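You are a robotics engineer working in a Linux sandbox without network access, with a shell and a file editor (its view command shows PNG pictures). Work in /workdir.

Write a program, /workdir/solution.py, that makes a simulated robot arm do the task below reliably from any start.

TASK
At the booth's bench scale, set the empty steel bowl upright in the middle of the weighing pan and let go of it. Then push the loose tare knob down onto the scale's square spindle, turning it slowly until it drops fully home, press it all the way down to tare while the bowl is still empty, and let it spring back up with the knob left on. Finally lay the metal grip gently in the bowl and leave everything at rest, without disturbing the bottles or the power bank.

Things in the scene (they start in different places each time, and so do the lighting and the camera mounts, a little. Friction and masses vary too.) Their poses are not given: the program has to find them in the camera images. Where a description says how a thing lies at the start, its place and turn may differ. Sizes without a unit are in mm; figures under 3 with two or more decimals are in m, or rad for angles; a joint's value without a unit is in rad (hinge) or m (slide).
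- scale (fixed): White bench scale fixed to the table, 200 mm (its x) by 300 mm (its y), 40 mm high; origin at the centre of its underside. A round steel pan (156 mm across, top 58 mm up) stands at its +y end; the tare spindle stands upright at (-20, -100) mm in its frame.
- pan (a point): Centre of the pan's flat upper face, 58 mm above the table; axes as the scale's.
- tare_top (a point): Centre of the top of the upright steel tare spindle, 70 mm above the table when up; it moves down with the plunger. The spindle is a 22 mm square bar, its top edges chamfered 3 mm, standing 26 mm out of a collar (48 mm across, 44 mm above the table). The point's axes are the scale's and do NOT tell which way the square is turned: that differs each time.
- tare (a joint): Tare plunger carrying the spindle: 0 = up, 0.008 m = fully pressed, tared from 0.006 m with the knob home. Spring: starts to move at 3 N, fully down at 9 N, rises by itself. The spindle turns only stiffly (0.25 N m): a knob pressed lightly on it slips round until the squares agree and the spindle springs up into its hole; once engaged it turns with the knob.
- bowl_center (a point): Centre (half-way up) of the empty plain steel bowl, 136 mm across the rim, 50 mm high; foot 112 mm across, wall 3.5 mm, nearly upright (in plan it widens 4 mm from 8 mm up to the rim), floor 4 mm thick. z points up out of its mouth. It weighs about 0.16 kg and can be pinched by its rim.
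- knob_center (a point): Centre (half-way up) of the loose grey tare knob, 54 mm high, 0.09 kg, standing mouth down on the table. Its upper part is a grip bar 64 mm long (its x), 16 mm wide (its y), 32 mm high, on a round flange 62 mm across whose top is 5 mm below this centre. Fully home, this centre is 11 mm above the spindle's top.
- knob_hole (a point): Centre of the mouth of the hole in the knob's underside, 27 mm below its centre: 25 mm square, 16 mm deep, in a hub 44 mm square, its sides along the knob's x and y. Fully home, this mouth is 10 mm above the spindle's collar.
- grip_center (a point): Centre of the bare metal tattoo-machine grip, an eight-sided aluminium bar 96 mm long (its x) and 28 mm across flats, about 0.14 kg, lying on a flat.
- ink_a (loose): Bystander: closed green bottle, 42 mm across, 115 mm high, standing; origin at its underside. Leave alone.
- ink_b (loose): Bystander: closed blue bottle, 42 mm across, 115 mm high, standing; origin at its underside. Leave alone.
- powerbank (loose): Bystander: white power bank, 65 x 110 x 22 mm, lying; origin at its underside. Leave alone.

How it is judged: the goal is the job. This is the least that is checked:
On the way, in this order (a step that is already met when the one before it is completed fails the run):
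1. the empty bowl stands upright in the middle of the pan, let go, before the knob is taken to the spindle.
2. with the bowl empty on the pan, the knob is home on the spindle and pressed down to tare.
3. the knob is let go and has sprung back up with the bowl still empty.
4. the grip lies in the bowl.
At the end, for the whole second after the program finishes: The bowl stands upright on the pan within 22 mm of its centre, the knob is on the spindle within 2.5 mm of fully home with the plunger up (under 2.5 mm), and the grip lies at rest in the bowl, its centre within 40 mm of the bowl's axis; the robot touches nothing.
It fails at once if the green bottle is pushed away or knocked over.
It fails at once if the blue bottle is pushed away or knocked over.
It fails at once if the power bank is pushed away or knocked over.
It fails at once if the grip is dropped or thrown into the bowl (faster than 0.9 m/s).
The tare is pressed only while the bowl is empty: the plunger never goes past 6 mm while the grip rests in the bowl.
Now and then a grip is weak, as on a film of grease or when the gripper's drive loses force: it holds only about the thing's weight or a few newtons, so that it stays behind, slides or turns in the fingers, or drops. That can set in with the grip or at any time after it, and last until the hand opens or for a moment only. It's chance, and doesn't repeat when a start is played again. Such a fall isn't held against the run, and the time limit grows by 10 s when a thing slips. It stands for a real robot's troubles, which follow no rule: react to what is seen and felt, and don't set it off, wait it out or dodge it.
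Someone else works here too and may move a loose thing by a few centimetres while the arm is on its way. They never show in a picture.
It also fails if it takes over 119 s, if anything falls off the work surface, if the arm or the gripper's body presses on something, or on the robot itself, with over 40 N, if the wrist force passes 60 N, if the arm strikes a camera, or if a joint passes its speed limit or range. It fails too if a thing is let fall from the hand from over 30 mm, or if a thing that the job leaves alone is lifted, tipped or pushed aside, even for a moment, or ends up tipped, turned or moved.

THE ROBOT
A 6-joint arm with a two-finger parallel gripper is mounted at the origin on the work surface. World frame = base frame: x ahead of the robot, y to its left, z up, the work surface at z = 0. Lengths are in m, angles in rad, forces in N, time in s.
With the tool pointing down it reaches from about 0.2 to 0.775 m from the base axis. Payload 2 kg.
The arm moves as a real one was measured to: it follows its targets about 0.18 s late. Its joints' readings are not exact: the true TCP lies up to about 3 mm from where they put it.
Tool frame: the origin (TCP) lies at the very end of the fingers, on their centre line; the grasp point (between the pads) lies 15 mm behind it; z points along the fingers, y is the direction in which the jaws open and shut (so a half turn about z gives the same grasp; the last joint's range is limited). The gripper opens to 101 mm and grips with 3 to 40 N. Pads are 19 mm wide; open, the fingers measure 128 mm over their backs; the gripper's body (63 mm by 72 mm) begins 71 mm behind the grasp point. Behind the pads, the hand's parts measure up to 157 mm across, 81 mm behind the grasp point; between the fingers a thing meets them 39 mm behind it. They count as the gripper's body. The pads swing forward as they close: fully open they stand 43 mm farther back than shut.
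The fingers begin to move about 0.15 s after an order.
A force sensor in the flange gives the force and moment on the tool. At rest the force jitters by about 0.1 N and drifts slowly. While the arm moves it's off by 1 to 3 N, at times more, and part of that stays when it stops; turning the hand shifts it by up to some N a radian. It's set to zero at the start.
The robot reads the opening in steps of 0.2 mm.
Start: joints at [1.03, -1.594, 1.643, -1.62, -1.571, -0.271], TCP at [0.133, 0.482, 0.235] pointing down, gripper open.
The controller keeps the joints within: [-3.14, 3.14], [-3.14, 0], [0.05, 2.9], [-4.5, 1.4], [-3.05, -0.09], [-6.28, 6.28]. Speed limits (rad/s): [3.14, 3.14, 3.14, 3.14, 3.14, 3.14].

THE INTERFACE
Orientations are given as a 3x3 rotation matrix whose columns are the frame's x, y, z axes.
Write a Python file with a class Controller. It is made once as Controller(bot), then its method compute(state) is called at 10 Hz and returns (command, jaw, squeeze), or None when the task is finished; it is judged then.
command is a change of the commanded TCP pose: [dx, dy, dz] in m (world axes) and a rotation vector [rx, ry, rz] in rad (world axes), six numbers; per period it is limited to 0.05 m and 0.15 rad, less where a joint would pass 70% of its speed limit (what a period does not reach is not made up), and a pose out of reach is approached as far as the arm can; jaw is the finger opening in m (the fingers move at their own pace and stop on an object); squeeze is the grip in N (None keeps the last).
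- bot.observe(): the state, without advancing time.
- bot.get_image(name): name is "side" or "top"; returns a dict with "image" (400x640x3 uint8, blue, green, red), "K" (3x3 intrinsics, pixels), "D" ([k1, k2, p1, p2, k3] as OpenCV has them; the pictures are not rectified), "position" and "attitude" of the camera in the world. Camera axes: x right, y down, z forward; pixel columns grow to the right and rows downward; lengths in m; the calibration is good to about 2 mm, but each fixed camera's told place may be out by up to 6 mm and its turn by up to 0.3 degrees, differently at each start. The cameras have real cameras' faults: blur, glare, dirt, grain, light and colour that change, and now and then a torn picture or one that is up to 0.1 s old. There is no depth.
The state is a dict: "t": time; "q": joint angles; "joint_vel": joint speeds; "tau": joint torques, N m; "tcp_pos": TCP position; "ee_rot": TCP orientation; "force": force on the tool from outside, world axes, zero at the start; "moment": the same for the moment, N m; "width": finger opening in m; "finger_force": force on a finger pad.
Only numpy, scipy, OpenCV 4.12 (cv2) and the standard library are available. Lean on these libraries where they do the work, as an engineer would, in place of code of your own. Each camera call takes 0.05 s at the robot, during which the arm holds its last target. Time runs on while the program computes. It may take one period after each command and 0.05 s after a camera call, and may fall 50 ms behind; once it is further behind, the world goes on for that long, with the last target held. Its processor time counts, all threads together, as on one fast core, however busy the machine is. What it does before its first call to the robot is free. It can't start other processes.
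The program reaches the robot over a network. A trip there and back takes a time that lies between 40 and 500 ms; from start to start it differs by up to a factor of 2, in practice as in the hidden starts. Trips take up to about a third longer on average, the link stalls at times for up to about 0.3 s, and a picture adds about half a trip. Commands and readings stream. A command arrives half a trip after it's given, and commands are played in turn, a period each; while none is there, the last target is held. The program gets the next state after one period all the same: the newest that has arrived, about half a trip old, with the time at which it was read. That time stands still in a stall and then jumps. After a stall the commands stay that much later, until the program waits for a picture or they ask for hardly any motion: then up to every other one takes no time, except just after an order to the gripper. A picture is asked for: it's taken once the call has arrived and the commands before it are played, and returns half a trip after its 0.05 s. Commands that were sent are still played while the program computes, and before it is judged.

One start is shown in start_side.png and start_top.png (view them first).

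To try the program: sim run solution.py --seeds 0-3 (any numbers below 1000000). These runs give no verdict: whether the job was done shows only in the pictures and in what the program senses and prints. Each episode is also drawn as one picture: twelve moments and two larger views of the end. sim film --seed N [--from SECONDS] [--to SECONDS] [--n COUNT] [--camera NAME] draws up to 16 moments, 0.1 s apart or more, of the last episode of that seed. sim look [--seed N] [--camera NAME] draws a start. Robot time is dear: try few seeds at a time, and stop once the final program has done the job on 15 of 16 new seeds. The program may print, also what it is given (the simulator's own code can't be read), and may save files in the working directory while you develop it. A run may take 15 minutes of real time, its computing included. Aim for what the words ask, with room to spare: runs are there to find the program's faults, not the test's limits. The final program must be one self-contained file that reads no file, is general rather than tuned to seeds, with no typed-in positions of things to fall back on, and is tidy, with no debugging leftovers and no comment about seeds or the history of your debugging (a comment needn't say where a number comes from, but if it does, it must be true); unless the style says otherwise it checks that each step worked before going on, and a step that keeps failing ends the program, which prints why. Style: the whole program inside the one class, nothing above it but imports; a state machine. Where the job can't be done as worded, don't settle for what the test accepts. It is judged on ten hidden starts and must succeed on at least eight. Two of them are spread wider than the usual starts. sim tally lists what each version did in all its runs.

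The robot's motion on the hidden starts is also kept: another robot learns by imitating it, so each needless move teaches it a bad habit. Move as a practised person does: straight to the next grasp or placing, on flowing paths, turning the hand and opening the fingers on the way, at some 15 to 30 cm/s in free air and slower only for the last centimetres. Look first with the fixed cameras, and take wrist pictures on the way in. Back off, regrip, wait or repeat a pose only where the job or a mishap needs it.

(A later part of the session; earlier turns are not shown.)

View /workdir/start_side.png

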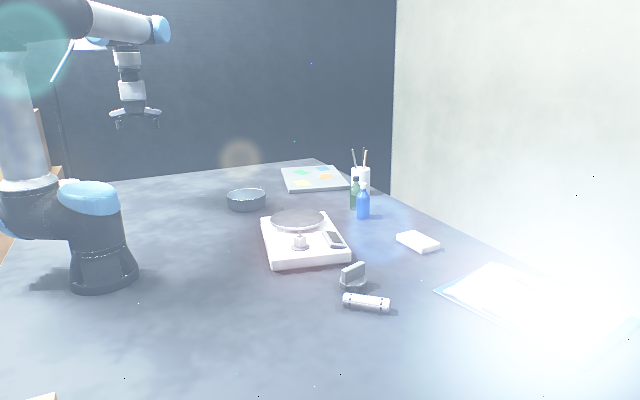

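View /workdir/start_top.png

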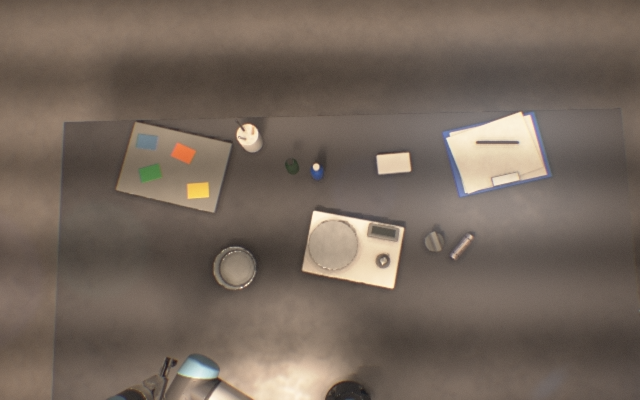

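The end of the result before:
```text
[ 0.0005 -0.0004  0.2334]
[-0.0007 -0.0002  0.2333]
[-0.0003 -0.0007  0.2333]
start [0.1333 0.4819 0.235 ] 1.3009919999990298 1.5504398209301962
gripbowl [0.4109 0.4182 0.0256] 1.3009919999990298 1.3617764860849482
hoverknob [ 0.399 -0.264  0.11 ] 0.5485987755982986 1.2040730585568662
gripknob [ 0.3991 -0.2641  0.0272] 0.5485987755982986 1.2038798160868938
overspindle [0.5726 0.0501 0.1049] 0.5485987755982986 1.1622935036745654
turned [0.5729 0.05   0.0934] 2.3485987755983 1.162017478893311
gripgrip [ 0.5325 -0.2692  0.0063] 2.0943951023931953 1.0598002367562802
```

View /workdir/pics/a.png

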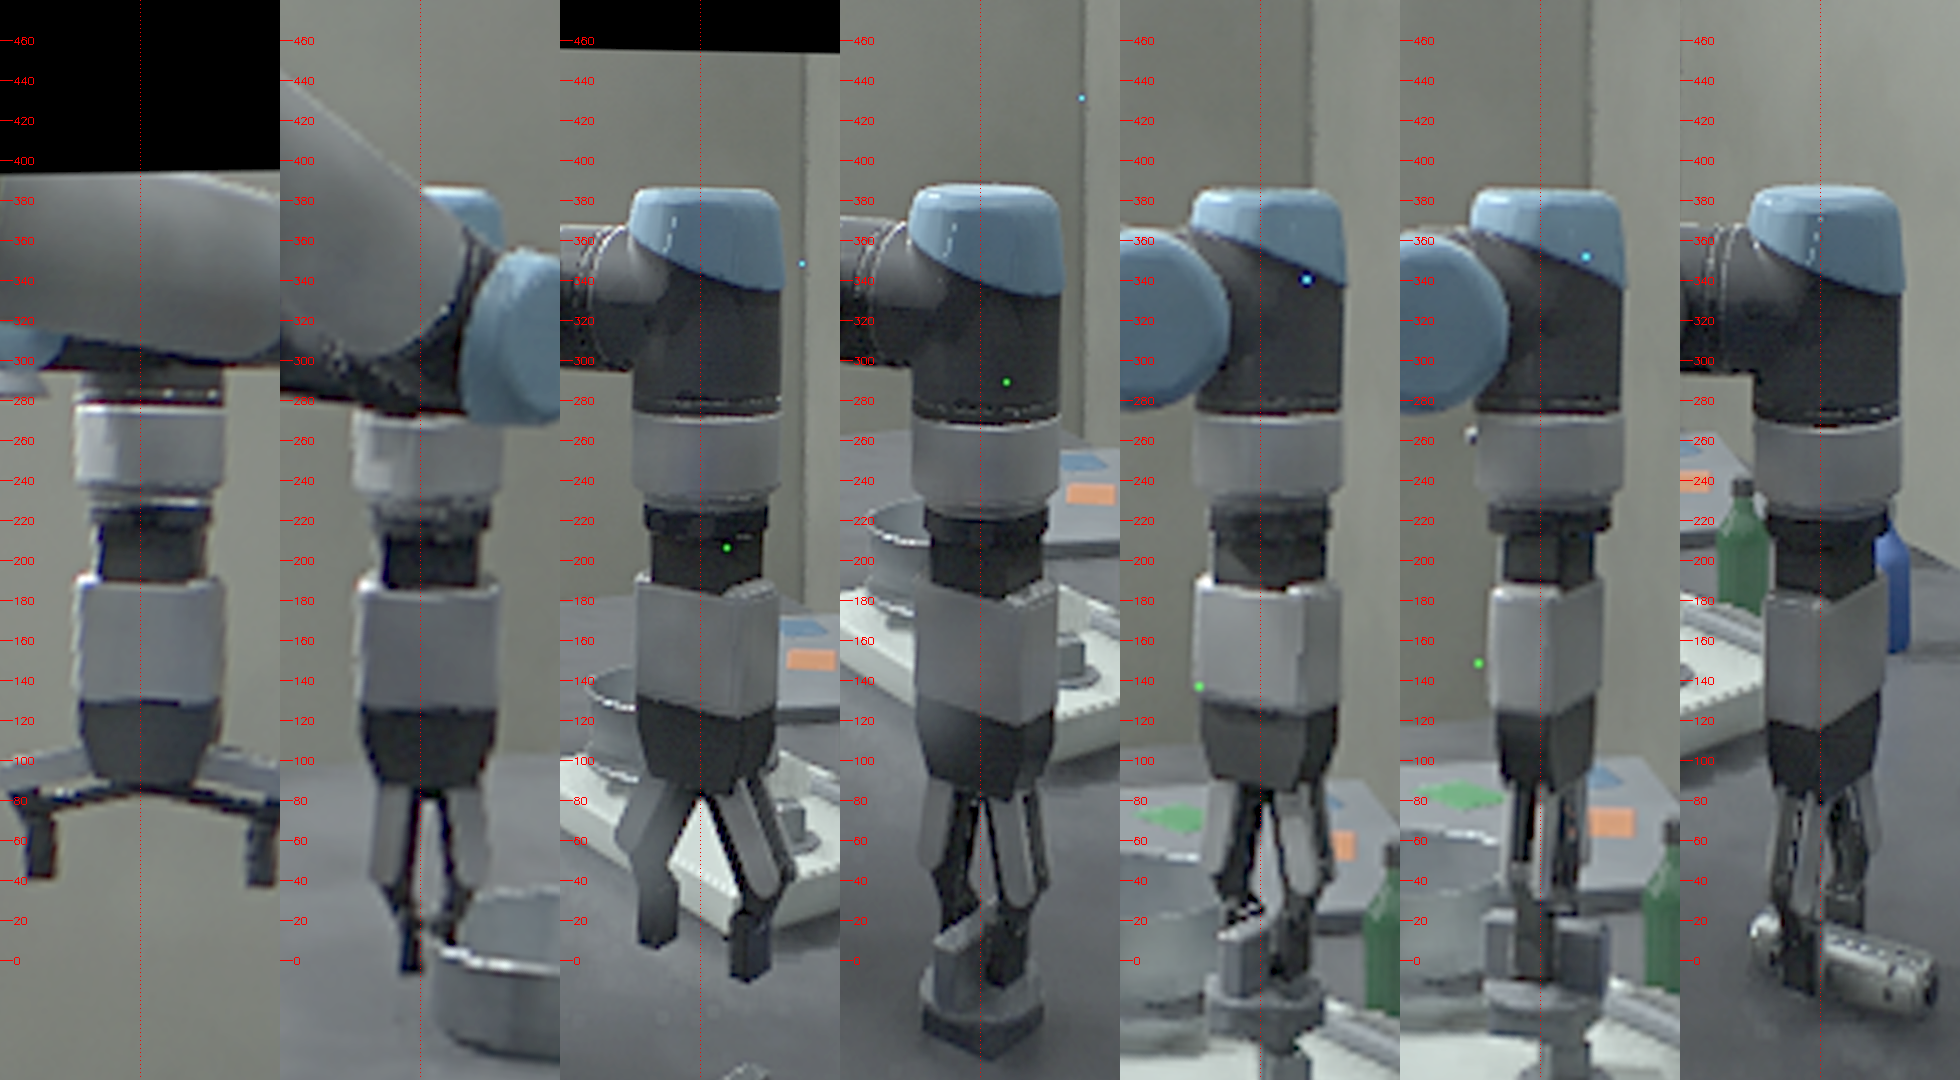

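```bash
cd /workdir; cat > t3.py <<'E'
import pickle,glob,numpy as np,cv2
def hp(x):
    g=cv2.cvtColor(x['image'],cv2.COLOR_BGR2GRAY).astype(np.float32); return cv2.GaussianBlur(g,(0,0),1)-cv2.GaussianBlur(g,(0,0),4)
out=[]
for fn in sorted(glob.glob('data/s*.pkl')):
    st,ims=pickle.load(open(fn,'rb')); l=fn
    for c in ims:
        H=[hp(x) for x in ims[c]]
        for a,b in ((0,1),(1,2)):
            sh=[cv2.phaseCorrelate(H[a][y:y+50],H[b][y:y+50])[0] for y in range(100,300,50)]
            m=np.abs(sh).max(); l+=f' {c}{a}{b} {m:.2f}'
            if m>1.5: out.append(np.hstack([ims[c][a]['image'],ims[c][b]['image']]))
        assert all(np.allclose(x['position'],ims[c][0]['position']) for x in ims[c])
    print(l)
if out: cv2.imwrite('pics/a.png',np.vstack(out[:4]))
print(len(out))
E
python3 t3.py
```

```text
data/s000.pkl top01 0.03 top12 0.02 side01 0.02 side12 0.01
data/s001.pkl top01 0.03 top12 0.03 side01 0.01 side12 0.01
data/s002.pkl top01 0.06 top12 0.04 side01 0.01 side12 0.01
data/s003.pkl top01 0.03 top12 0.03 side01 0.03 side12 0.05
data/s004.pkl top01 0.02 top12 0.05 side01 0.03 side12 0.03
data/s005.pkl top01 0.04 top12 0.04 side01 0.02 side12 0.04
data/s006.pkl top01 0.04 top12 0.05 side01 0.04 side12 0.02
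data/s007.pkl top01 0.06 top12 0.03 side01 0.03 side12 0.01
data/s008.pkl top01 0.04 top12 0.04 side01 0.02 side12 0.02
data/s009.pkl top01 0.05 top12 0.03 side01 0.01 side12 0.01
data/s010.pkl top01 0.06 top12 0.04 side01 0.03 side12 0.05
data/s011.pkl top01 0.02 top12 0.03 side01 0.04 side12 0.04
data/s012.pkl top01 0.08 top12 0.05 side01 0.01 side12 0.01
data/s013.pkl top01 0.04 top12 0.06 side01 0.03 side12 0.03
data/s014.pkl top01 0.08 top12 0.06 side01 0.02 side12 0.03
data/s015.pkl top01 0.05 top12 0.02 side01 0.02 side12 0.01
data/s016.pkl top01 0.07 top12 0.06 side01 0.04 side12 0.03
data/s017.pkl top01 0.01 top12 0.02 side01 0.06 side12 0.07
data/s018.pkl top01 0.10 top12 0.08 side01 0.01 side12 0.01
data/s019.pkl top01 0.03 top12 0.04 side01 0.01 side12 0.01
data/s020.pkl top01 0.03 top12 0.04 side01 0.03 side12 0.03
data/s021.pkl top01 0.07 top12 0.04 side01 0.13 side12 0.05
data/s022.pkl top01 0.07 top12 0.05 side01 0.01 side12 0.01
data/s023.pkl top01 0.06 top12 0.02 side01 0.04 side12 0.03
0
```

```bash
cd /workdir; cat > solution.py <<'E'
import cv2
import numpy as np
from scipy import fft
from scipy.optimize import least_squares
from scipy.spatial import ConvexHull
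from scipy.spatial.transform import Rotation


class Controller:
    """Bowl onto the pan, knob onto the spindle, tare, grip into the bowl.

    A state machine: each state is a generator that yields one command per period and
    returns the name of the next state, or None to end.

        survey -> reach -> grasp -> carry -> set_bowl                 -> reach (knob)
                                          -> aim_knob -> seat -> tare -> reach (grip)
                                          -> lay_grip                 -> inspect
        after a mishap: [put_back ->] recover -> reach

    Things are found by fitting the edges of simple solids to the pictures. The cameras'
    told poses are too rough for the spindle, so they are corrected from where the wrist
    shows in them. Poses are 4x4 matrices; a thing's origin is the centre of its underside.
    """

    # The scale, in its own frame.
    DECK = 0.040
    PAN = np.array([0.0, 0.065, 0.058])
    SPINDLE = np.array([-0.02, -0.10, 0.070])
    KNOB_HOME = 0.054       # height of the knob's mouth, fully home with the plunger up
    STROKE = 0.008
    SPRING = 750.0          # N/m
    FULL_PUSH = 9.0         # N, the spring with the plunger fully down
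    LIGHT_PUSH = 6.5        # N, held on the knob while it is turned
    BOWL_FLOOR = 0.004

    # The things, in the order of the job. hold: the TCP's height on it; thick: between the pads.
    THINGS = {
        "bowl": dict(height=0.050, hold=0.024, thick=0.0035, open=0.045, squeeze=16, camera="top"),
        "knob": dict(height=0.054, hold=0.026, thick=0.016, open=0.042, squeeze=28, camera="side"),
        "grip": dict(height=0.028, hold=0.005, thick=0.028, open=0.048, squeeze=14, camera="side"),
    }
    WALL_RADIUS = 0.0645
    WALL_LEAN = 0.07

    PERIOD = 0.1
    SPEED = 0.27
    ACCELERATION = 0.7
    TURN_ARM = 0.22         # m of path that one radian of turn counts for
    CLEAR = 0.135           # TCP height that passes over the loaded scale and the bottles
    TRIES = 4

    # The top picture is redrawn as a plan of the table: rows along x, columns along y.
    PLAN_SHAPE = (256, 512)
    PLAN_CELL = 0.003
    PLAN_CORNER = np.array([0.10, -0.768, 0.04])
    SEEN = 0.30             # least edge score that counts as a sighting

    def __init__(self, bot):
        self.models = {name: self._edge_model(solids, 0.008 if name == "scale" else 0.004)
                       for name, solids in self._solids().items()}
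        turns = {"scale": np.arange(0, 360, 4), "bowl": [0], "knob": np.arange(0, 180, 15),
                 "grip": np.arange(0, 180, 12)}
        self.templates = {name: [(yaw, self._template(name, yaw)) for yaw in np.radians(degrees)]
                          for name, degrees in turns.items()}
        self.views = {}
        self.fix = {"top": np.zeros(6), "side": np.zeros(6)}
        self.marks = {"top": [], "side": []}
        self.ties = []
        self.poses = {}
        self.plainness = {}

        self.bot = bot
        self.now = bot.observe()
        self.target = self._hand()
        self.jaw, self.squeeze = self.now["width"], None
        self.thing = "bowl"
        self.mishaps = dict.fromkeys(self.THINGS, 0)
        self.why = ""
        self.in_hand = None
        self.picked_at = None
        self.calm = self.now["force"]
        self.state = "survey"
        self.action = self._survey()

    def compute(self, state):
        self.now = state
        while self.state:
            try:
                return next(self.action)
            except StopIteration as ended:
                self._enter(ended.value)
        return None

    def _enter(self, state):
        self.state = state
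        if state:
            self.action = getattr(self, "_" + state)()

    # ------------------------------------------------------------------ states

    def _survey(self):
        """Find the scale and the three things with both cameras."""
        for _ in range(self.TRIES):
            self._look("top", "side")
            missing = self._find_all()
            if not missing:
                return "reach"
            yield self._command(self.target)
        return self._give_up(f"cannot find the {missing}")

    def _reach(self):
        """Fly to just above the thing and see whether it is still where it was."""
        spec = self.THINGS[self.thing]
        self.jaw = spec["open"]
        hover = self._grasp_pose() @ self._pose([0, 0, spec["hold"] - spec["height"] - 0.02])
        near = np.linalg.norm(hover[:2, 3] - self.target[:2, 3]) < 0.03
        if (yield from self._fly(hover, over=None if near else self.CLEAR)):
            return self._mishap("bumped into something on the way")
        if not self._recheck():
            return self._mishap("it is not where it was seen")
        return "grasp"

    def _grasp(self):
        """Go down, close the fingers and check what is between them."""
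        spec = self.THINGS[self.thing]
        self.calm = self.now["force"]
        goal = self._grasp_pose()
        if (yield from self._fly(goal, over=self.target[2, 3], gently=True)):
            return self._mishap("the fingers came down on something")
        self.jaw, self.squeeze = 0.0, spec["squeeze"]
        yield from self._wait(4)
        self._look("top")
        self._sight_wrist("top", 0.4)
        for _ in range(6):
            if self.now["width"] < spec["thick"] + 0.003:
                break
            yield from self._wait(1)
        if abs(self.now["width"] - spec["thick"] + 0.0003) > 0.0022:
            return self._mishap("the fingers did not close on it")
        if self.thing == "bowl":
            self._track("bowl", "top", 0.021)
        self.picked_at = self.target
        self.in_hand = np.linalg.inv(self.target) @ self.poses[self.thing]
        if self.thing != "bowl":
            self.in_hand = self._centred(self.in_hand)
        return {"bowl": "set_bowl", "knob": "aim_knob", "grip": "lay_grip"}[self.thing]

    def _set_bowl(self):
        """Stand the bowl in the middle of the pan and let go."""
        pan = self._on_scale(self.PAN)
        goal = self._holding(pan)
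        trouble = yield from self._fly(goal, over=goal[2, 3] + 0.03, gently=True)
        if trouble and not self._landed(goal):
            return self._dropped(trouble)
        self.poses["bowl"] = self._pose(pan)
        yield from self._let_go(self.THINGS["knob"]["open"])
        self._look("top")
        self._sight_wrist("top", 0.4)
        if not (self._track("bowl", "top", 0.03) and self._in_place("bowl")):
            return self._mishap("it does not stand in the middle of the pan")
        return self._next_thing()

    def _aim_knob(self):
        """Bring the knob over the spindle, broadside to the side camera, and see how it sits."""
        above = self._on_scale(self.SPINDLE) + [0, 0, 0.014]
        sight = above - self._camera("side")[0]
        yaw = self._yaw(self.target @ self.in_hand)
        skew = self._half_turn(np.arctan2(sight[0], -sight[1]) - yaw)
        goal = self._holding(above, yaw + skew - np.clip(skew, -0.45, 0.45))
        trouble = yield from self._fly(goal, over=goal[2, 3] + 0.012)
        if trouble:
            return self._dropped(trouble)
        yield from self._wait(1)
        self._look("side")
        self._sight_wrist("side", 0.5)
        if not self._sight_held_knob():
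            return self._dropped("it slid in the fingers")
        return "seat"

    def _seat(self):
        """Press lightly and turn slowly, giving way sideways, until the spindle is in the hole.

        Readings are late, so each target is set from a height and a force read together.
        """
        spindle = self._on_scale(self.SPINDLE)
        top, centre = spindle[2], spindle[:2]
        height = (self.target @ self.in_hand)[2, 3]
        yaw = start_yaw = self._yaw(self.target @ self.in_hand)
        way = -1.0 if self.now["q"][5] < 0 else 1.0
        free, recent = [self._wrench()], []
        for _ in range(110):
            if self._hand_is_empty():
                return self._dropped("it slipped out")
            knob = (self._hand() @ self.in_hand)[:3, 3]
            if knob[2] > top + 0.003:
                free = free[-4:] + [self._wrench()]
            recent = recent[-1:] + [self._wrench()]
            push, *tilt, torque = (np.mean(recent, 0) - np.mean(free, 0))[2:]
            if knob[2] < top - 0.0125 and push < self.FULL_PUSH:
                self.unloaded = np.mean(free, 0)
                return "tare"

            if knob[2] > top + 0.001 and push < 2.5:
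                wanted = top - 0.005
            else:
                wanted = knob[2] - np.clip((self.LIGHT_PUSH - push) / self.SPRING, -0.002, 0.006)
            height += np.clip(0.6 * (wanted - height), -0.004 if height > top else -0.002, 0.001)

            sprung = knob[2] < top - 0.010 or (knob[2] < top - 0.003 and push < 2.5)
            turning = height < top and not sprung and abs(torque) < 0.16
            if turning:
                yaw += way * 0.045
            elif abs(torque) > 0.10:
                yaw += np.sign(torque) * 0.015

            # A chamfer pushes the knob towards the spindle; on the flat, drag points across that.
            moment = complex(*tilt)
            if abs(moment) > 0.12 and knob[2] < top + 0.001:
                lead = 1j * moment * np.exp(0.75j * way * turning) * min(0.005, 0.0013 / abs(moment))
                centre = centre + 0.5 * (knob[:2] + [lead.real, lead.imag] - centre)
            if abs(yaw - start_yaw) > 3.3 or np.linalg.norm(centre - spindle[:2]) > 0.014:
                break
            yield self._command(self._holding([*centre, height], yaw))
        return self._retry_seating("it does not drop onto the spindle")

    def _tare(self):
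        """Press the knob down to the stop, come back up with the spring and let go."""
        bottom = self.KNOB_HOME - self.STROKE
        pose = self.target.copy()
        hold = pose[2, 3] - (pose @ self.in_hand)[2, 3]
        for _ in range(45):
            push, _, _, torque = (self._wrench() - self.unloaded)[2:]
            height = self.now["tcp_pos"][2] - hold
            if push > 30 or (push > self.FULL_PUSH + 3.5 and height < bottom + 0.002):
                break
            wanted = height - 0.0014 - np.clip((self.FULL_PUSH - push) / self.SPRING, 0, 0.006)
            if push < self.FULL_PUSH:
                wanted = min(wanted, bottom + 0.0005) if height > bottom + 0.002 else wanted
                wanted = max(wanted, min(bottom - 0.001, height - 0.003))
            pose[2, 3] += np.clip(0.6 * (wanted + hold - pose[2, 3]), -0.002, 0.0)
            if abs(torque) > 0.12:
                pose[:3, :3] = self._turn([0, 0, 0.01 * np.sign(torque)]) @ pose[:3, :3]
            yield self._command(pose)
        if push < self.FULL_PUSH + 3.5 or height > bottom + 0.003:
            return self._retry_seating("it does not go all the way down")
        pose[2, 3] = height + hold + self.STROKE + 0.0005
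        yield from self._fly(pose, speed=0.03, limit=np.inf)
        self.poses["knob"] = self._pose([*self._on_scale(self.SPINDLE)[:2], self.KNOB_HOME],
                                        self._yaw(pose @ self.in_hand))
        yield from self._let_go(self.THINGS["grip"]["open"])
        return self._next_thing()

    def _lay_grip(self):
        """Lower the grip to the bowl's floor and let go."""
        floor = self.poses["bowl"][:3, 3] + [0, 0, self.BOWL_FLOOR]
        goal = self._holding(floor)
        trouble = yield from self._fly(goal, over=self.CLEAR + 0.005, gently=True)
        if trouble and not self._landed(goal):
            return self._dropped(trouble)
        self.poses["grip"] = goal @ self.in_hand
        yield from self._let_go(self.THINGS["grip"]["open"])
        return "inspect"

    def _inspect(self):
        """Take the hand away and check that everything is where it belongs."""
        yield from self._withdraw()
        self._look("top", "side")
        for name, camera in (("bowl", "top"), ("knob", "side"), ("grip", "top")):
            if not self._track(name, camera, 0.021):
                print(f"Finished, but the {name} cannot be made out in its place.")
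                return None
        print("Done.")
        return None

    def _put_back(self):
        """Return a badly held thing to where it was picked up, to take it afresh."""
        self.mishaps[self.thing] -= 1
        yield from self._wait(4)
        if not self._hand_is_empty():
            yield from self._fly(self.picked_at, over=self.CLEAR + 0.02, gently=True)
        return self._mishap(self.why)

    def _recover(self):
        """Open the hand and find the thing again, wherever it has come to rest."""
        yield from self._let_go(self.THINGS[self.thing]["open"])
        if self.target[2, 3] < self.poses[self.thing][2, 3] + self.THINGS[self.thing]["height"] + 0.015:
            yield from self._fly(self._pose([0, 0, 0.055]) @ self.target, limit=np.inf)
        if self.mishaps[self.thing] > self.TRIES:
            return self._give_up(f"the {self.thing} keeps failing: {self.why}")
        if not self._recheck(sure=True):
            yield from self._withdraw()
            for _ in range(self.TRIES):
                self._look("top", "side")
                if self._find(self.thing, fallen=True):
                    break
            else:
                return self._give_up(f"cannot find the {self.thing} the right way up ({self.why})")
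        return self._next_thing() if self._in_place(self.thing) else "reach"

    # ------------------------------------------------------------------ transitions

    def _next_thing(self):
        if self.thing == "grip":
            return "inspect"
        self.thing = {"bowl": "knob", "knob": "grip"}[self.thing]
        return "reach"

    def _mishap(self, why):
        self.why = why
        self.mishaps[self.thing] += 1
        return "recover"

    def _dropped(self, why):
        print(f"{self.thing}: {why}")
        self._mishap(why)
        return "put_back"

    def _retry_seating(self, why):
        self._dropped(why)
        return "aim_knob" if self.mishaps["knob"] == 1 else "put_back"

    @staticmethod
    def _give_up(why):
        print("Stopped:", why)

    def _in_place(self, name):
        """Whether the bowl stands in the middle of the pan, or the grip lies in the bowl."""
        pose = self.poses[name]
        if name == "knob":
            return False
        if name == "bowl":
            return np.linalg.norm(pose[:3, 3] - self._on_scale(self.PAN)) < 0.012 and pose[2, 2] > 0.99
        return np.linalg.norm(pose[:3, 3] - self.poses["bowl"][:3, 3]) < 0.03

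    def _landed(self, goal):
        """Whether a thing that touched early is over its place and nearly down."""
        off = self.now["tcp_pos"] - goal[:3, 3]
        return not self._hand_is_empty() and np.linalg.norm(off[:2]) < 0.006 and off[2] < 0.025

    # ------------------------------------------------------------------ grasps

    def _grasp_pose(self):
        """The grasp of the present thing that is clear of the scale and needs the least turning."""
        pose, spec = self.poses[self.thing], self.THINGS[self.thing]
        down = np.diag([1.0, -1.0, -1.0, 1.0])
        if self.thing == "bowl":
            pinch = self._pose([0, self.WALL_RADIUS, spec["hold"]])
            pinch[:3, :3] = self._turn([-self.WALL_LEAN, 0, 0])
            yaw = self._yaw(self.target) - self._yaw(pose)
            grasps = [self._pose(yaw=yaw + a) @ pinch for a in np.radians(np.arange(0, 360, 15))]
        else:
            grasps = [self._pose([0, 0, spec["hold"]])]
        options = [pose @ g @ self._pose(yaw=a) @ down for g in grasps for a in (0, np.pi)]

        def cost(option):
            fingers = option[:3, 3] + np.outer([-1, 1], option[:3, 1]) * (spec["open"] / 2 + 0.014)
            blocked = any(f[2] < self._support(f, margin=0.015) for f in fingers)
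            far_side = (option[:2, 3] - pose[:2, 3]) @ pose[:2, 3] / np.linalg.norm(pose[:2, 3])
            turn = Rotation.from_matrix(option[:3, :3] @ self.target[:3, :3].T).magnitude()
            return turn + 10 * blocked + 30 * max(far_side + 0.03, 0)

        return min(options, key=cost)

    def _centred(self, in_hand):
        """A bar's pose in the hand once the pads have squared it up and centred it."""
        pose = self._pose([in_hand[0, 3], 0, in_hand[2, 3]], 0 if in_hand[0, 0] > 0 else np.pi)
        return pose @ np.diag([1.0, -1.0, -1.0, 1.0])

    def _holding(self, place, yaw=None):
        """The hand pose that has the held thing upright at a place."""
        if yaw is None:
            yaw = self._yaw(self.target @ self.in_hand)
        return self._pose(place, yaw) @ np.linalg.inv(self.in_hand)

    def _hand_is_empty(self):
        return self.now["width"] < 0.0012

    def _let_go(self, opening):
        self.jaw, self.in_hand = opening, None
        yield from self._wait(3)

    # ------------------------------------------------------------------ motion

    def _command(self, pose):
        move = pose[:3, 3] - self.target[:3, 3]
        turn = Rotation.from_matrix(pose[:3, :3] @ self.target[:3, :3].T).as_rotvec()
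        self.target = pose.copy()
        return np.concatenate([move, turn]), self.jaw, self.squeeze

    def _wait(self, periods):
        for _ in range(periods):
            yield self._command(self.target)

    def _withdraw(self):
        """Move up and back towards the base, out of the cameras' way."""
        pose = self._pose(self.target[:3, 3], self._yaw(self.target)) @ np.diag([1.0, -1.0, -1.0, 1.0])
        radius = np.linalg.norm(pose[:2, 3])
        pose[:3, 3] = [*pose[:2, 3] * max(0.3, radius - 0.22) / radius, 0.19]
        yield from self._fly(pose, over=self.CLEAR + 0.01)

    def _fly(self, goal, over=None, gently=False, speed=SPEED, limit=14.0):
        """Move to a pose, crossing no lower than `over`. Returns what went wrong, if anything."""
        start = self.target
        turn = Rotation.from_matrix(goal[:3, :3] @ start[:3, :3].T).as_rotvec()
        angle = np.linalg.norm(turn) + 1e-9
        first, last = np.append(start[:3, 3], 0), np.append(goal[:3, 3], angle * self.TURN_ARM)
        corners = [first, last]
        if over is not None:
            corners[1:1] = [np.array([*p[:2], max(p[2], over), p[3]]) for p in (first, last)]
        steps = self._timed(self._rounded(corners), speed, gently)
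        for i, step in enumerate(steps):
            force = self.now["force"] - self.calm
            landing = gently and np.linalg.norm(self.now["tcp_pos"][:2] - goal[:2, 3]) < 0.01 and i > 5
            if i > 5 and (np.linalg.norm(force) > limit or (landing and force[2] > 7)):
                yield from self._give_way()
                return "it struck something"
            if self.in_hand is not None and self.now["width"] < self.THINGS[self.thing]["thick"] - 0.0024:
                yield from self._brake(step[:3] - self.target[:3, 3])
                return "it slipped out"
            pose = self._pose(step[:3])
            pose[:3, :3] = self._turn(turn * step[3] / last[3]) @ start[:3, :3]
            yield self._command(pose)
        return None

    def _give_way(self):
        """Take back the travel that the arm has not yet made."""
        back = self.now["tcp_pos"] - self.target[:3, 3]
        count = 1 + int(np.linalg.norm(back) / 0.035)
        for _ in range(count):
            yield self._command(self._pose(back / count) @ self.target)

    def _brake(self, step):
        for share in (0.7, 0.4, 0.15):
            yield self._command(self._pose(share * step) @ self.target)

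    @staticmethod
    def _rounded(corners, radius=0.05):
        """A polyline with its corners rounded off."""
        corners = [c for i, c in enumerate(corners) if i == 0 or np.linalg.norm(c - corners[i - 1]) > 1e-5]
        path = [corners[0]]
        u = np.linspace(0, 1, 40)[:, None]
        for i in range(1, len(corners) - 1):
            ends = []
            for j in (i - 1, i + 1):
                leg = corners[j] - corners[i]
                share = 0.8 if j in (0, len(corners) - 1) else 0.5
                ends.append(leg * min(share, radius / np.linalg.norm(leg)))
            path.extend(corners[i] + (1 - u) ** 2 * ends[0] + u ** 2 * ends[1])
        return np.array(path + [corners[-1]])

    def _timed(self, path, speed, gently):
        """Points along a path, a period apart, within the limits of speed and acceleration."""
        along = np.append(0, np.cumsum(np.linalg.norm(np.diff(path, axis=0), axis=1)))
        if along[-1] < 1e-4:
            return path[-1:]
        s, ds = np.linspace(0, along[-1], 3 + int(along[-1] / 0.002), retstep=True)
        points = np.column_stack([np.interp(s, along, column) for column in path.T])
        bend = np.linalg.norm(np.diff(points, 2, axis=0), axis=1) / ds ** 2
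        cap = np.minimum(speed, np.sqrt(1.5 * self.ACCELERATION / (bend + 1e-9)))
        if gently:
            cap = np.minimum(cap, 0.025 + 2.8 * (s[-1] - s[1:-1]))
        cap = np.pad(cap, 1)
        v = np.sqrt((cap ** 2 + 2 * self.ACCELERATION * np.abs(s[:, None] - s)).min(1))
        t = np.append(0, np.cumsum(2 * ds / (v[1:] + v[:-1])))
        ticks = np.linspace(0, t[-1], 1 + int(np.ceil(t[-1] / self.PERIOD)))[1:]
        return np.column_stack([np.interp(ticks, t, column) for column in points.T])

    # ------------------------------------------------------------------ geometry

    @staticmethod
    def _turn(vector):
        return cv2.Rodrigues(np.asarray(vector, float))[0]

    def _pose(self, place=(0, 0, 0), yaw=0.0):
        pose = np.eye(4)
        pose[:3, :3], pose[:3, 3] = self._turn([0, 0, yaw]), place
        return pose

    @staticmethod
    def _yaw(pose):
        return np.arctan2(pose[1, 0], pose[0, 0])

    @staticmethod
    def _half_turn(angle):
        return (angle + np.pi / 2) % np.pi - np.pi / 2

    @staticmethod
    def _apply(pose, points):
        return points @ pose[:3, :3].T + pose[:3, 3]

    def _hand(self):
        pose = self._pose(self.now["tcp_pos"])
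        pose[:3, :3] = self.now["ee_rot"]
        return pose

    def _wrench(self):
        return np.concatenate([self.now["force"], self.now["moment"]])

    def _on_scale(self, point):
        return self._apply(self.poses["scale"], point)

    def _support(self, point, margin=0.0):
        """Height of the table, the scale's deck or its pan under a point."""
        local = self._apply(np.linalg.inv(self.poses["scale"]), point)[:2]
        if np.linalg.norm(local - self.PAN[:2]) < 0.078 + margin:
            return self.PAN[2]
        return self.DECK if np.all(np.abs(local) < np.array([0.10, 0.15]) + margin) else 0.0

    # ------------------------------------------------------------------ finding things

    def _find_all(self):
        """Place the scale and the things, and tie the two cameras together. Returns what is missing."""
        self.ties, self.marks["side"] = [], []
        plan = self._plan()
        score, pose = max((self._refine("scale", pose, ["top"]) for _, pose in self._candidates("scale", plan, 2)),
                          key=lambda fit: fit[0])
        if score < self.SEEN:
            return "scale"
        self.poses["scale"] = pose
        self._tie("scale", self.SPINDLE, 12, 0.3)
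        self._sight_wrist("side", 0.5)
        for name, spec in self.THINGS.items():
            if not self._find(name, plan=plan):
                return name
            self.plainness[name] = self._refine(name, self.poses[name], [spec["camera"]])[0]
        return None

    def _find(self, name, plan=None, fallen=False):
        """Search the whole table for a thing; a fallen one may be on the scale or lean on it."""
        fits = []
        for likeness, pose in self._candidates(name, plan or self._plan(), 6):
            middle = self.THINGS[name]["height"] * 0.7
            rest = self._support(pose[:3, 3]) if fallen else 0.0
            pose[:3, 3] = self._along_sight(pose[:3, 3], rest + middle) - [0, 0, middle]
            score, pose = self._search(name, pose, ["top", "side"], self._lattice(0.012, 0.002),
                                       self._yaws(name, 0.12, 2))
            fits.append((score + likeness, pose))
        fits.sort(key=lambda fit: -fit[0])
        score, pose = self._refine(name, fits[0][1], ["top", "side"])
        if fallen:
            leaning = max((self._fit_leaning(name, p) for _, p in fits[:2]), key=lambda fit: fit[0])
            if leaning[0] > score + 0.08:
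                score, pose = leaning
        if score >= self.SEEN:
            self.poses[name] = pose
        return score >= self.SEEN

    def _fit_leaning(self, name, pose):
        """Fit a thing at any height and lean, along the top camera's line of sight."""
        rises = [self._along_sight(pose[:3, 3], z) - pose[:3, 3] for z in np.arange(0, 0.07, 0.004)]
        moves = (self._lattice(0.012, 0.003)[:, None] + rises).reshape(-1, 3)
        leans = [lean * np.array([np.cos(a), np.sin(a), 0])
                 for lean in (0.15, 0.3, 0.45) for a in np.radians(np.arange(0, 360, 45))]
        score, pose = self._search(name, pose, ["top", "side"], moves, [np.zeros(3)] + leans)
        for size in (1, 1, 0.5):
            turns = 0.06 * size * np.vstack([np.zeros(3), np.eye(3), -np.eye(3)])
            moves = 0.0015 * size * np.mgrid[-2:3, -2:3, -2:3].reshape(3, -1).T
            score, pose = self._search(name, pose, ["top", "side"], moves, turns)
        return score, pose

    def _recheck(self, sure=False):
        """Look at the present thing past the hand, and follow it if it has been moved."""
        camera = self.THINGS[self.thing]["camera"]
        self._look(camera)
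        self._sight_wrist(camera, 1.0)
        if self.plainness[self.thing] < self.SEEN:
            return not sure
        return self._track(self.thing, camera, 0.066, 0.75 if sure else 0.5)

    def _track(self, name, camera, reach, share=0.0):
        """Fit a thing near its last place in one picture; a move within the noise is ignored."""
        old = self.poses[name]
        turns = self._yaws(name, 0.15, 4)
        _, pose = self._search(name, old, [camera], self._lattice(reach, 0.003), turns)
        score, pose = self._refine(name, pose, [camera])
        if score < max(0.8 * self.SEEN, share * self.plainness[name]):
            return False
        moved = np.linalg.norm(pose[:2, 3] - old[:2, 3]) > 0.005 or abs(self._yaw(pose @ np.linalg.inv(old))) > 0.12
        if moved or camera == "top":
            self.poses[name] = pose
        return True

    def _sight_held_knob(self):
        """Measure where along its bar the knob is held. False if it has slid down or tilted."""
        pose = self._hand() @ self.in_hand
        grid = np.mgrid[-0.024:0.0241:0.0005, -0.022:0.0051:0.001].reshape(2, -1).T
        moves = grid[:, :1] * pose[:3, 0] + grid[:, 1:] * pose[:3, 2]
        score, seen = self._search("knob", pose, ["side"], moves, [a * pose[:3, 1] for a in (0, -0.2, 0.2, -0.4, 0.4)])
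        slip = np.linalg.inv(pose) @ seen
        if score < 0.8 * self.SEEN:
            return True
        if slip[2, 3] < -0.0045 or slip[2, 2] < 0.99:
            return False
        self.in_hand = self.in_hand @ self._pose([slip[0, 3], 0, 0])
        return True

    # ------------------------------------------------------------------ cameras

    def _look(self, *cameras):
        for camera in cameras:
            shot = self.bot.get_image(camera)
            image = shot["image"].astype(np.float32)
            gray = cv2.cvtColor(image, cv2.COLOR_BGR2GRAY)
            self.views[camera] = dict(shot, gray=gray, field=self._field(gray, 0.5 * (image[..., 0] - image[..., 2])))
        self.now = self.bot.observe()

    def _camera(self, camera, fix=None):
        """A camera's corrected position and attitude."""
        view, fix = self.views[camera], self.fix[camera] if fix is None else fix
        return view["position"] + fix[:3], self._turn(fix[3:]) @ view["attitude"]

    def _project(self, camera, points, fix=None):
        view, (position, attitude) = self.views[camera], self._camera(camera, fix)
        local = (np.reshape(points, (-1, 3)) - position) @ attitude
        return cv2.projectPoints(local, np.zeros(3), np.zeros(3), view["K"], view["D"])[0][:, 0]

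    def _unproject(self, pixel, height, fix=None):
        """The point at a height that shows at a pixel of the top camera."""
        view, (position, attitude) = self.views["top"], self._camera("top", fix)
        ray = attitude @ np.append(cv2.undistortPoints(np.reshape(pixel, (1, 1, 2)), view["K"], view["D"]), 1)
        return position + ray * (height - position[2]) / ray[2]

    def _along_sight(self, point, height):
        return self._unproject(self._project("top", point), height)

    def _slide(self, name, pose, camera, reach):
        """The shift in the picture that best fits a model, and its score."""
        best = np.zeros(2)
        for span, step in ((reach, 1), (1, 0.1)):
            shifts = best + self._lattice(span, step)[:, :2]
            scores = self._scores(name, pose, camera, shifts)
            best = shifts[scores.argmax()]
        return scores.max(), best

    def _tie(self, name, point, reach, sigma):
        """Note where one point of a thing shows in both cameras."""
        pose = self.poses[name]
        point = self._apply(pose, point)
        score, shift = self._slide(name, pose, "side", reach)
        if score > self.SEEN:
            self.ties.append((self._project("top", point)[0], point[2], self._project("side", point)[0] + shift, sigma))
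            self._calibrate()

    def _sight_wrist(self, camera, sigma):
        """Note where the wrist's cap shows from the top, or the hand from the side."""
        if camera == "top":
            name, pose, back, sigmas = "cap", self._hand() @ self._pose(yaw=-self.now["q"][5]), 0.37, (sigma, sigma)
        else:
            name, pose, back, sigmas = "hand", self._hand(), 0.20, (sigma, 4 * sigma)
        score, shift = self._slide(name, pose, camera, 4 if len(self.marks[camera]) > 1 else 10)
        if score > 1.3 * self.SEEN:
            point = self._apply(pose, np.array([0, 0, -back]))
            self.marks[camera].append([*point, *(self._project(camera, point)[0] + shift), *sigmas])
            self._calibrate()

    def _calibrate(self):
        """Correct both cameras from all that is noted, and carry the things' poses along."""
        spread = np.tile(np.repeat([0.004, 0.003], 3), 2)

        def misfit(x):
            fix = dict(zip(("top", "side"), np.split(x * spread, 2)))
            errors = [0.7 * x]
            for camera, marks in self.marks.items():
                if marks:
                    m = np.array(marks)
                    errors.append(((self._project(camera, m[:, :3], fix[camera]) - m[:, 3:5]) / m[:, 5:]).ravel())
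            for top, height, side, sigma in self.ties:
                point = self._unproject(top, height, fix["top"])
                errors.append((self._project("side", point, fix["side"])[0] - side) / sigma)
            return np.concatenate(errors)

        start = np.concatenate([self.fix["top"], self.fix["side"]]) / spread
        top, side = np.split(least_squares(misfit, start, loss="soft_l1", f_scale=1.5, ftol=1e-3).x * spread, 2)
        for pose in self.poses.values():
            pose[:3, 3] = self._unproject(self._project("top", pose[:3, 3]), pose[2, 3], top)
            pose[:3, :3] = self._turn([0, 0, top[5] - self.fix["top"][5]]) @ pose[:3, :3]
        self.fix = {"top": top, "side": side}

    # ------------------------------------------------------------------ edge fitting

    def _solids(self):
        """Each model as convex solids, given by their corners. The wrist's are in the tool frame."""
        def box(length, width, *heights):
            return np.array([[x * length / 2, y * width / 2, z] for x in (-1, 1) for y in (-1, 1) for z in heights])

        def disc(radius, *heights, at=(0, 0), slope=0.0):
            x, y = radius * np.cos(around), radius * np.sin(around)
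            return np.vstack([np.column_stack([at[0] + x, at[1] + y, z + slope * x]) for z in heights])

        around = np.radians(np.arange(0, 360, 10))
        corner = np.radians(np.arange(22.5, 360, 45))
        octagon = 0.014 / np.cos(np.pi / 8) * np.column_stack([np.cos(corner), np.sin(corner)])
        return {
            "scale": [box(0.2, 0.3, 0.006, self.DECK), disc(0.078, 0.051, self.PAN[2], at=self.PAN),
                      disc(0.024, self.DECK, 0.044, at=self.SPINDLE)],
            "bowl": [np.vstack([disc(0.064, 0.006), disc(0.068, 0.05)])],
            "knob": [box(0.064, 0.016, 0.022, 0.054), disc(0.031, 0.017, 0.022), box(0.044, 0.044, 0, 0.017)],
            "grip": [np.array([[x, y, z + 0.014] for x in (-0.048, 0.048) for y, z in octagon])],
            "cap": [np.vstack([disc(0.0385, -0.349, slope=0.33), disc(0.0355, -0.378), disc(0.030, -0.385)])],
            "hand": [box(0.045, 0.070, -0.128, -0.189), disc(0.0375, -0.236, -0.274)],
        }

    @staticmethod
    def _edge_model(solids, spacing):
        """Points on the solids' edges, each with its tangent and two face normals; and the faces' planes."""
        rows, planes = [], []
        for corners in solids:
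            hull = ConvexHull(corners)
            planes.append(np.unique(hull.equations.round(7), axis=0))
            for i, face in enumerate(hull.simplices):
                for k, j in enumerate(hull.neighbors[i]):
                    normals = hull.equations[[i, j], :3]
                    if i < j and normals[0] @ normals[1] < 0.9999:
                        a, b = corners[np.delete(face, k)]
                        count = max(1, round(np.linalg.norm(b - a) / spacing))
                        rows += [(a + (b - a) * (n + 0.5) / count, (b - a) / count, *normals) for n in range(count)]
        return np.array(rows).transpose(1, 0, 2), planes

    def _edges(self, name, pose, eye):
        """World points and tangents of the outlines and sharp edges that an eye can see."""
        (points, tangents, left, right), planes = self.models[name]
        rays = self._apply(np.linalg.inv(pose), eye) - points
        left_shows, right_shows = (left * rays).sum(1) > 0, (right * rays).sum(1) > 0
        keep = (left_shows ^ right_shows) | (left_shows & ((left * right).sum(1) < 0.8))
        points, tangents, rays = points[keep], tangents[keep], rays[keep]
        seen = np.ones(len(points), bool)
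        for plane in planes if len(planes) > 1 else []:
            rate = rays @ plane[:, :3].T + 1e-12
            hit = -(points @ plane[:, :3].T + plane[:, 3] + 3e-4) / rate
            seen &= np.where(rate < 0, hit, 0).max(1) > np.where(rate > 0, hit, 1).min(1)
        return self._apply(pose, points[seen]), tangents[seen] @ pose[:3, :3].T

    @staticmethod
    def _field(*channels):
        """Edge strength and doubled direction at each pixel, whatever the local contrast."""
        xx = yy = xy = 0
        for channel in channels:
            smooth = cv2.GaussianBlur(channel, (0, 0), 0.7)
            gx, gy = cv2.Scharr(smooth, -1, 1, 0, scale=1 / 32), cv2.Scharr(smooth, -1, 0, 1, scale=1 / 32)
            xx, yy, xy = xx + gx * gx, yy + gy * gy, xy + gx * gy
        power = xx + yy
        grain = 4 * float(np.median(power[::4, ::4])) + 0.3
        norm = cv2.GaussianBlur(power, (0, 0), 2.0) + 0.3 * power + grain
        return cv2.merge([(xx - yy) / norm, 2 * xy / norm])

    def _scores(self, name, pose, camera, shifts):
        """How well a model's edges match the picture at each shift; all its sides must agree."""
        points, tangents = self._edges(name, pose, self._camera(camera)[0])
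        pixels, ahead = np.split(self._project(camera, np.vstack([points, points + tangents])), 2)
        along = (ahead - pixels) @ [1, 1j]
        length = np.abs(along) + 1e-9
        outward = (pixels - np.average(pixels, 0, length)) @ [1, 1j]
        facing = np.angle(1j * along * np.sign((1j * along * outward.conj()).real + 1e-9))
        sides = np.maximum(np.cos(facing[:, None] - np.arange(8) * np.pi / 4), 0) ** 6
        size = length @ sides
        wanted = (-along ** 2 / length)[:, None] * sides / (size + 1)
        found = cv2.remap(self.views[camera]["field"], (pixels + shifts[:, None]).astype(np.float32), None,
                          cv2.INTER_LINEAR)
        support = found[..., 0] @ wanted.real + found[..., 1] @ wanted.imag
        return np.average(np.sqrt(np.maximum(support + 0.05, 0)), 1, size ** 0.4) ** 2 - 0.05

    def _search(self, name, pose, cameras, moves, turns):
        """The best score and pose among moves and turns about a thing's middle."""
        middle = self._apply(pose, np.array([0, 0, 0.025]))
        shifts = {c: self._project(c, middle + moves) - self._project(c, middle) for c in cameras}
        best = (-np.inf, pose)
        for turn in turns:
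            about = self._pose(middle)
            about[:3, :3] = self._turn(turn)
            turned = about @ self._pose(-middle) @ pose
            scores = np.mean([self._scores(name, turned, c, shifts[c]) for c in cameras], 0)
            if scores.max() > best[0]:
                best = (scores.max(), self._pose(moves[scores.argmax()]) @ turned)
        return best

    def _refine(self, name, pose, cameras):
        for step in (0.001, 0.0005, 0.00025):
            turns = self._yaws(name, step * (12 if name == "scale" else 50), 2)
            score, pose = self._search(name, pose, cameras, self._lattice(4 * step, step), turns)
        return score, pose

    @staticmethod
    def _lattice(reach, step):
        n = round(reach / step)
        return np.mgrid[-n:n + 1, -n:n + 1, :1].reshape(3, -1).T * float(step)

    @staticmethod
    def _yaws(name, step, count):
        return np.outer([0] if name == "bowl" else np.arange(-count, count + 1), [0, 0, step])

    def _plan(self):
        """The top picture as a plan of the table: its edges' spectrum and its narrow bright ridges."""
        view, (position, attitude) = self.views["top"], self._camera("top")
        cell = self.PLAN_CELL
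        to_camera = attitude.T @ np.column_stack([[0, cell, 0], [cell, 0, 0], self.PLAN_CORNER - position])
        maps = cv2.initUndistortRectifyMap(view["K"], view["D"], np.linalg.inv(to_camera), np.eye(3),
                                           self.PLAN_SHAPE[::-1], cv2.CV_32FC1)
        gray = cv2.remap(view["gray"], *maps, cv2.INTER_LINEAR, borderMode=cv2.BORDER_REPLICATE)
        ridges = cv2.morphologyEx(cv2.GaussianBlur(gray, (0, 0), 1), cv2.MORPH_TOPHAT,
                                  cv2.getStructuringElement(cv2.MORPH_ELLIPSE, (15, 15)))
        return fft.fft2(self._field(gray).view(np.complex64)[..., 0]), np.pad(ridges, 22, "edge")

    def _template(self, name, yaw):
        """What to match in the plan: a bright bar for the shiny grip, the edges' spectrum otherwise."""
        if name == "grip":
            u, v = np.tensordot(self._turn([0, 0, -yaw])[:2, :2], np.mgrid[-22:23, -22:23] * self.PLAN_CELL, 1)
            return (np.clip((0.051 - abs(u)) / 0.006, 0, 1) * np.clip((0.015 - abs(v)) / 0.008, 0, 1)).astype(np.float32)
        points, tangents = self._edges(name, self._pose(yaw=yaw), np.array([0, 0, 2.0]))
        points = np.vstack([points + tangents * share for share in (-1 / 3, 0, 1 / 3)])
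        along = np.tile(tangents[:, 1] + 1j * tangents[:, 0], 3)
        image = np.zeros(self.PLAN_SHAPE, np.complex64)
        cells = tuple(np.round(points[:, :2] / self.PLAN_CELL).astype(int).T)
        np.add.at(image, cells, -along ** 2 / (np.abs(along) + 1e-9) / np.abs(along).sum())
        return fft.fft2(image).conj()

    def _candidates(self, name, plan, count):
        """The likeliest places within the arm's reach, as (likeness, pose at the plan's height)."""
        spectrum, ridges = plan
        maps = np.array([cv2.matchTemplate(ridges, template, cv2.TM_CCOEFF_NORMED) if name == "grip"
                         else fft.ifft2(spectrum * template).real for _, template in self.templates[name]])
        best = maps.max(0)
        cells = np.argwhere(best == cv2.dilate(best, np.ones((11, 11))))
        found = []
        for i, j in cells[np.argsort(-best[tuple(cells.T)])]:
            place = self.PLAN_CORNER + np.array([i, j, 0]) * self.PLAN_CELL
            if name == "scale":
                place[2] = 0
            if 0.2 < np.hypot(*place[:2]) < 0.8:
                found.append((best[i, j], self._pose(place, self.templates[name][maps[:, i, j].argmax()][0])))
            if len(found) == count:
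                break
        return found
E
cat > devwrap.py <<'E'

import pickle, os, time
np.set_printoptions(precision=4,suppress=True,linewidth=200)
Base=Controller
class Controller(Base):
    def __init__(s,bot):
        s.log=[]; s.pics=[]; s.ev=[]
        Base.__init__(s,bot)
    def say(s,*a):
        s.ev.append(' '.join(['%5.1f'%s.now['t']]+[str(x) for x in a]))
    def _enter(s,state):
        s.say('->',state,s.thing,s.why if state in('recover','put_back') else ''); Base._enter(s,state)
    def _look(s,*c):
        Base._look(s,*c)
        for k in c: s.pics.append(dict(state=s.state,thing=s.thing,cam=k,shot={q:s.views[k][q] for q in('image','K','D','position','attitude')},now=s.now,fix=dict(s.fix),poses={a:b.copy() for a,b in s.poses.items()},in_hand=s.in_hand))
    def _slide(s,name,pose,cam,reach):
        r=Base._slide(s,name,pose,cam,reach); s.say('   slide',name,cam,'%.2f'%r[0],r[1].round(1)); return r
    def _refine(s,name,pose,cams):
        r=Base._refine(s,name,pose,cams); old=s.poses.get(name,r[1])
        s.say('   fit',name,cams,'%.2f'%r[0],r[1][:3,3],'d',((r[1]-old)[:3,3]*1e3).round(1),'dyaw %.2f'%(s._yaw(r[1]@np.linalg.inv(old)))); return r
    def _fit_leaning(s,name,pose):
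        r=Base._fit_leaning(s,name,pose); s.say('   lean',name,'%.2f'%r[0],r[1][:3,3],r[1][:3,2]); return r
    def _search(s,name,pose,cams,moves,turns):
        r=Base._search(s,name,pose,cams,moves,turns)
        if s.state=='aim_knob' and name=='knob': sl=np.linalg.inv(pose)@r[1]; s.say('   held %.2f'%r[0],sl[:3,3]*1e3,'tilt %.2f'%sl[0,2])
        return r
    def _calibrate(s):
        a=s._on_scale(s.SPINDLE); Base._calibrate(s); b=s._on_scale(s.SPINDLE); s.say('   spindle',b,'d',((b-a)*1e3).round(1))
    def compute(s,st):
        t0=time.process_time()
        try: c=Base.compute(s,st)
        except Exception:
            import traceback; print(traceback.format_exc()); c=None
        s.log.append(dict(state=s.state,thing=s.thing,st=st,target=s.target.copy(),jaw=s.jaw,in_hand=s.in_hand,cpu=time.process_time()-t0,spindle=s._on_scale(s.SPINDLE) if 'scale' in s.poses else None))
        if c is None or (st['t']>100 and len(s.log)%20==0) or np.linalg.norm(st['force'])>40:
            p=s.poses['scale'][:2,3] if 'scale' in s.poses else (0,0)
            s.fn=getattr(s,'fn','data/r%d_%03d_%03d.pkl'%(time.time()%1e6,p[0]*1e3,abs(p[1])*1e3))
            pickle.dump((s.log,s.pics,s.ev),open(s.fn,'wb'))
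            if c is None:
                print(s.fn,s.mishaps)
                if os.path.exists('verbose'): print('\n'.join(s.ev))
        return c
E
cat > t4.py <<'E'
import pickle,glob,time,numpy as np,cv2
cv2.setNumThreads(1)
exec(open('solution.py').read())
np.set_printoptions(precision=3,suppress=True,linewidth=200)
class Bot:
    def observe(s): return s.st
    def get_image(s,c): return s.ims[c][0]
b=Bot(); C=None
for fn in sorted(glob.glob('data/s*.pkl')):
    b.st,b.ims=pickle.load(open(fn,'rb')); C=Controller(b)
    t=time.process_time(); C._look('top','side'); m=C._find_all()
    print(fn[-7:-4],m,{k:np.r_[v[:2,3],C._yaw(v)] for k,v in C.poses.items()}.values(),np.array(list(C.plainness.values())),len(C.marks['side']),'%.2f'%(time.process_time()-t))
E
OMP_NUM_THREADS=1 OPENBLAS_NUM_THREADS=1 python3 t4.py | sed 's/array//g;s/dict_values//'
```

```text
000 None ([([0.574, 0.14 , 0.227]), ([0.479, 0.388, 0.   ]), ([ 0.403, -0.273,  0.549]), ([ 0.535, -0.279,  2.094])]) [0.987 0.643 0.484] 1 0.72
001 None ([([ 0.569, -0.046, -0.24 ]), ([0.518, 0.476, 0.   ]), ([ 0.525, -0.321, -0.041]), ([ 0.364, -0.243,  1.516])]) [0.965 0.682 0.582] 1 0.67
002 None ([([ 0.516,  0.094, -0.204]), ([0.509, 0.378, 0.   ]), ([ 0.55 , -0.347,  1.156]), ([ 0.406, -0.252,  2.234])]) [0.844 0.811 0.593] 1 0.62
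003 None ([([ 0.497,  0.122, -0.21 ]), ([0.508, 0.385, 0.   ]), ([ 0.458, -0.268,  1.18 ]), ([ 0.578, -0.358,  2.424])]) [1.118 0.549 0.485] 1 0.61
004 None ([([0.574, 0.077, 0.04 ]), ([0.421, 0.427, 0.   ]), ([ 0.623, -0.263,  2.58 ]), ([ 0.332, -0.281,  0.394])]) [0.957 0.888 0.533] 1 0.59
005 None ([([ 0.607,  0.026, -0.11 ]), ([0.543, 0.321, 0.   ]), ([ 0.366, -0.386,  1.536]), ([ 0.6  , -0.328,  1.167])]) [0.929 0.793 0.67 ] 1 0.49
006 None ([([ 0.612,  0.109, -0.052]), ([0.437, 0.475, 0.   ]), ([ 0.491, -0.302,  1.189]), ([ 0.552, -0.243,  2.266])]) [1.019 0.596 0.398] 1 0.54
007 None ([([0.637, 0.106, 0.149]), ([0.521, 0.455, 0.   ]), ([ 0.32 , -0.403,  2.044]), ([ 0.513, -0.348,  2.411])]) [1.121 0.774 0.451] 1 0.60
008 None ([([ 0.491,  0.136, -0.137]), ([0.396, 0.414, 0.   ]), ([ 0.497, -0.33 ,  0.919]), ([ 0.612, -0.307,  2.476])]) [1.04  0.739 0.533] 1 0.60
009 None ([([ 0.628, -0.106,  0.142]), ([0.433, 0.512, 0.   ]), ([ 0.526, -0.351,  2.306]), ([ 0.435, -0.33 ,  1.187])]) [0.817 0.688 0.621] 1 0.62
010 None ([([ 0.507,  0.105, -0.234]), ([0.449, 0.434, 0.   ]), ([ 0.46 , -0.445,  2.397]), ([ 0.537, -0.372,  1.815])]) [1.14  0.729 0.495] 1 0.59
011 None ([([ 0.601,  0.067, -0.173]), ([0.356, 0.326, 0.   ]), ([ 0.573, -0.313,  2.568]), ([ 0.39 , -0.414,  1.618])]) [0.756 0.74  0.451] 1 0.59
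012 None ([([ 0.555, -0.043, -0.125]), ([0.479, 0.277, 0.   ]), ([ 0.635, -0.273,  2.331]), ([ 0.464, -0.374,  1.491])]) [0.919 0.628 0.601] 1 0.62
013 None ([([ 0.533,  0.071, -0.164]), ([0.478, 0.37 , 0.   ]), ([ 0.624, -0.329,  0.234]), ([ 0.348, -0.309,  2.513])]) [1.174 0.702 0.487] 1 0.61
014 None ([([ 0.548,  0.064, -0.082]), ([0.46 , 0.363, 0.   ]), ([ 0.587, -0.266,  1.915]), ([ 0.47 , -0.347,  1.479])]) [1.076 0.685 0.501] 1 0.48
015 None ([([ 0.511,  0.032, -0.231]), ([0.384, 0.314, 0.   ]), ([ 0.576, -0.269,  1.987]), ([ 0.507, -0.326,  1.91 ])]) [1.117 0.632 0.454] 1 0.47
016 None ([([ 0.615, -0.074,  0.176]), ([0.544, 0.31 , 0.   ]), ([ 0.537, -0.322,  1.596]), ([ 0.463, -0.22 ,  1.574])]) [0.996 0.474 0.479] 1 0.48
017 None ([([ 0.571,  0.035, -0.064]), ([0.414, 0.395, 0.   ]), ([ 0.52 , -0.368,  2.523]), ([ 0.436, -0.354,  1.035])]) [0.79  0.572 0.459] 1 0.52
018 None ([([ 0.627, -0.071,  0.021]), ([0.5  , 0.258, 0.   ]), ([ 0.366, -0.456,  0.77 ]), ([ 0.499, -0.378,  2.241])]) [1.118 0.73  0.508] 1 0.48
019 None ([([ 0.59 ,  0.043, -0.215]), ([0.491, 0.483, 0.   ]), ([ 0.432, -0.306,  2.995]), ([ 0.579, -0.422,  1.733])]) [1.052 0.664 0.431] 1 0.54
020 None ([([ 0.582, -0.037, -0.204]), ([0.571, 0.291, 0.   ]), ([ 0.459, -0.448,  1.284]), ([ 0.522, -0.348,  1.872])]) [1.151 0.732 0.519] 1 0.48
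021 None ([([ 0.659,  0.076, -0.21 ]), ([0.458, 0.292, 0.   ]), ([ 0.515, -0.444,  2.473]), ([ 0.396, -0.292,  0.9  ])]) [0.842 0.633 0.44 ] 1 0.48
022 None ([([0.543, 0.021, 0.07 ]), ([0.509, 0.297, 0.   ]), ([ 0.655, -0.262,  2.713]), ([ 0.521, -0.297,  1.327])]) [1.012 0.748 0.55 ] 1 0.73
023 None ([([ 0.662,  0.011, -0.204]), ([0.432, 0.345, 0.   ]), ([ 0.398, -0.32 ,  2.696]), ([ 0.629, -0.303,  2.608])]) [1.035 0.736 0.544] 1 0.81
```

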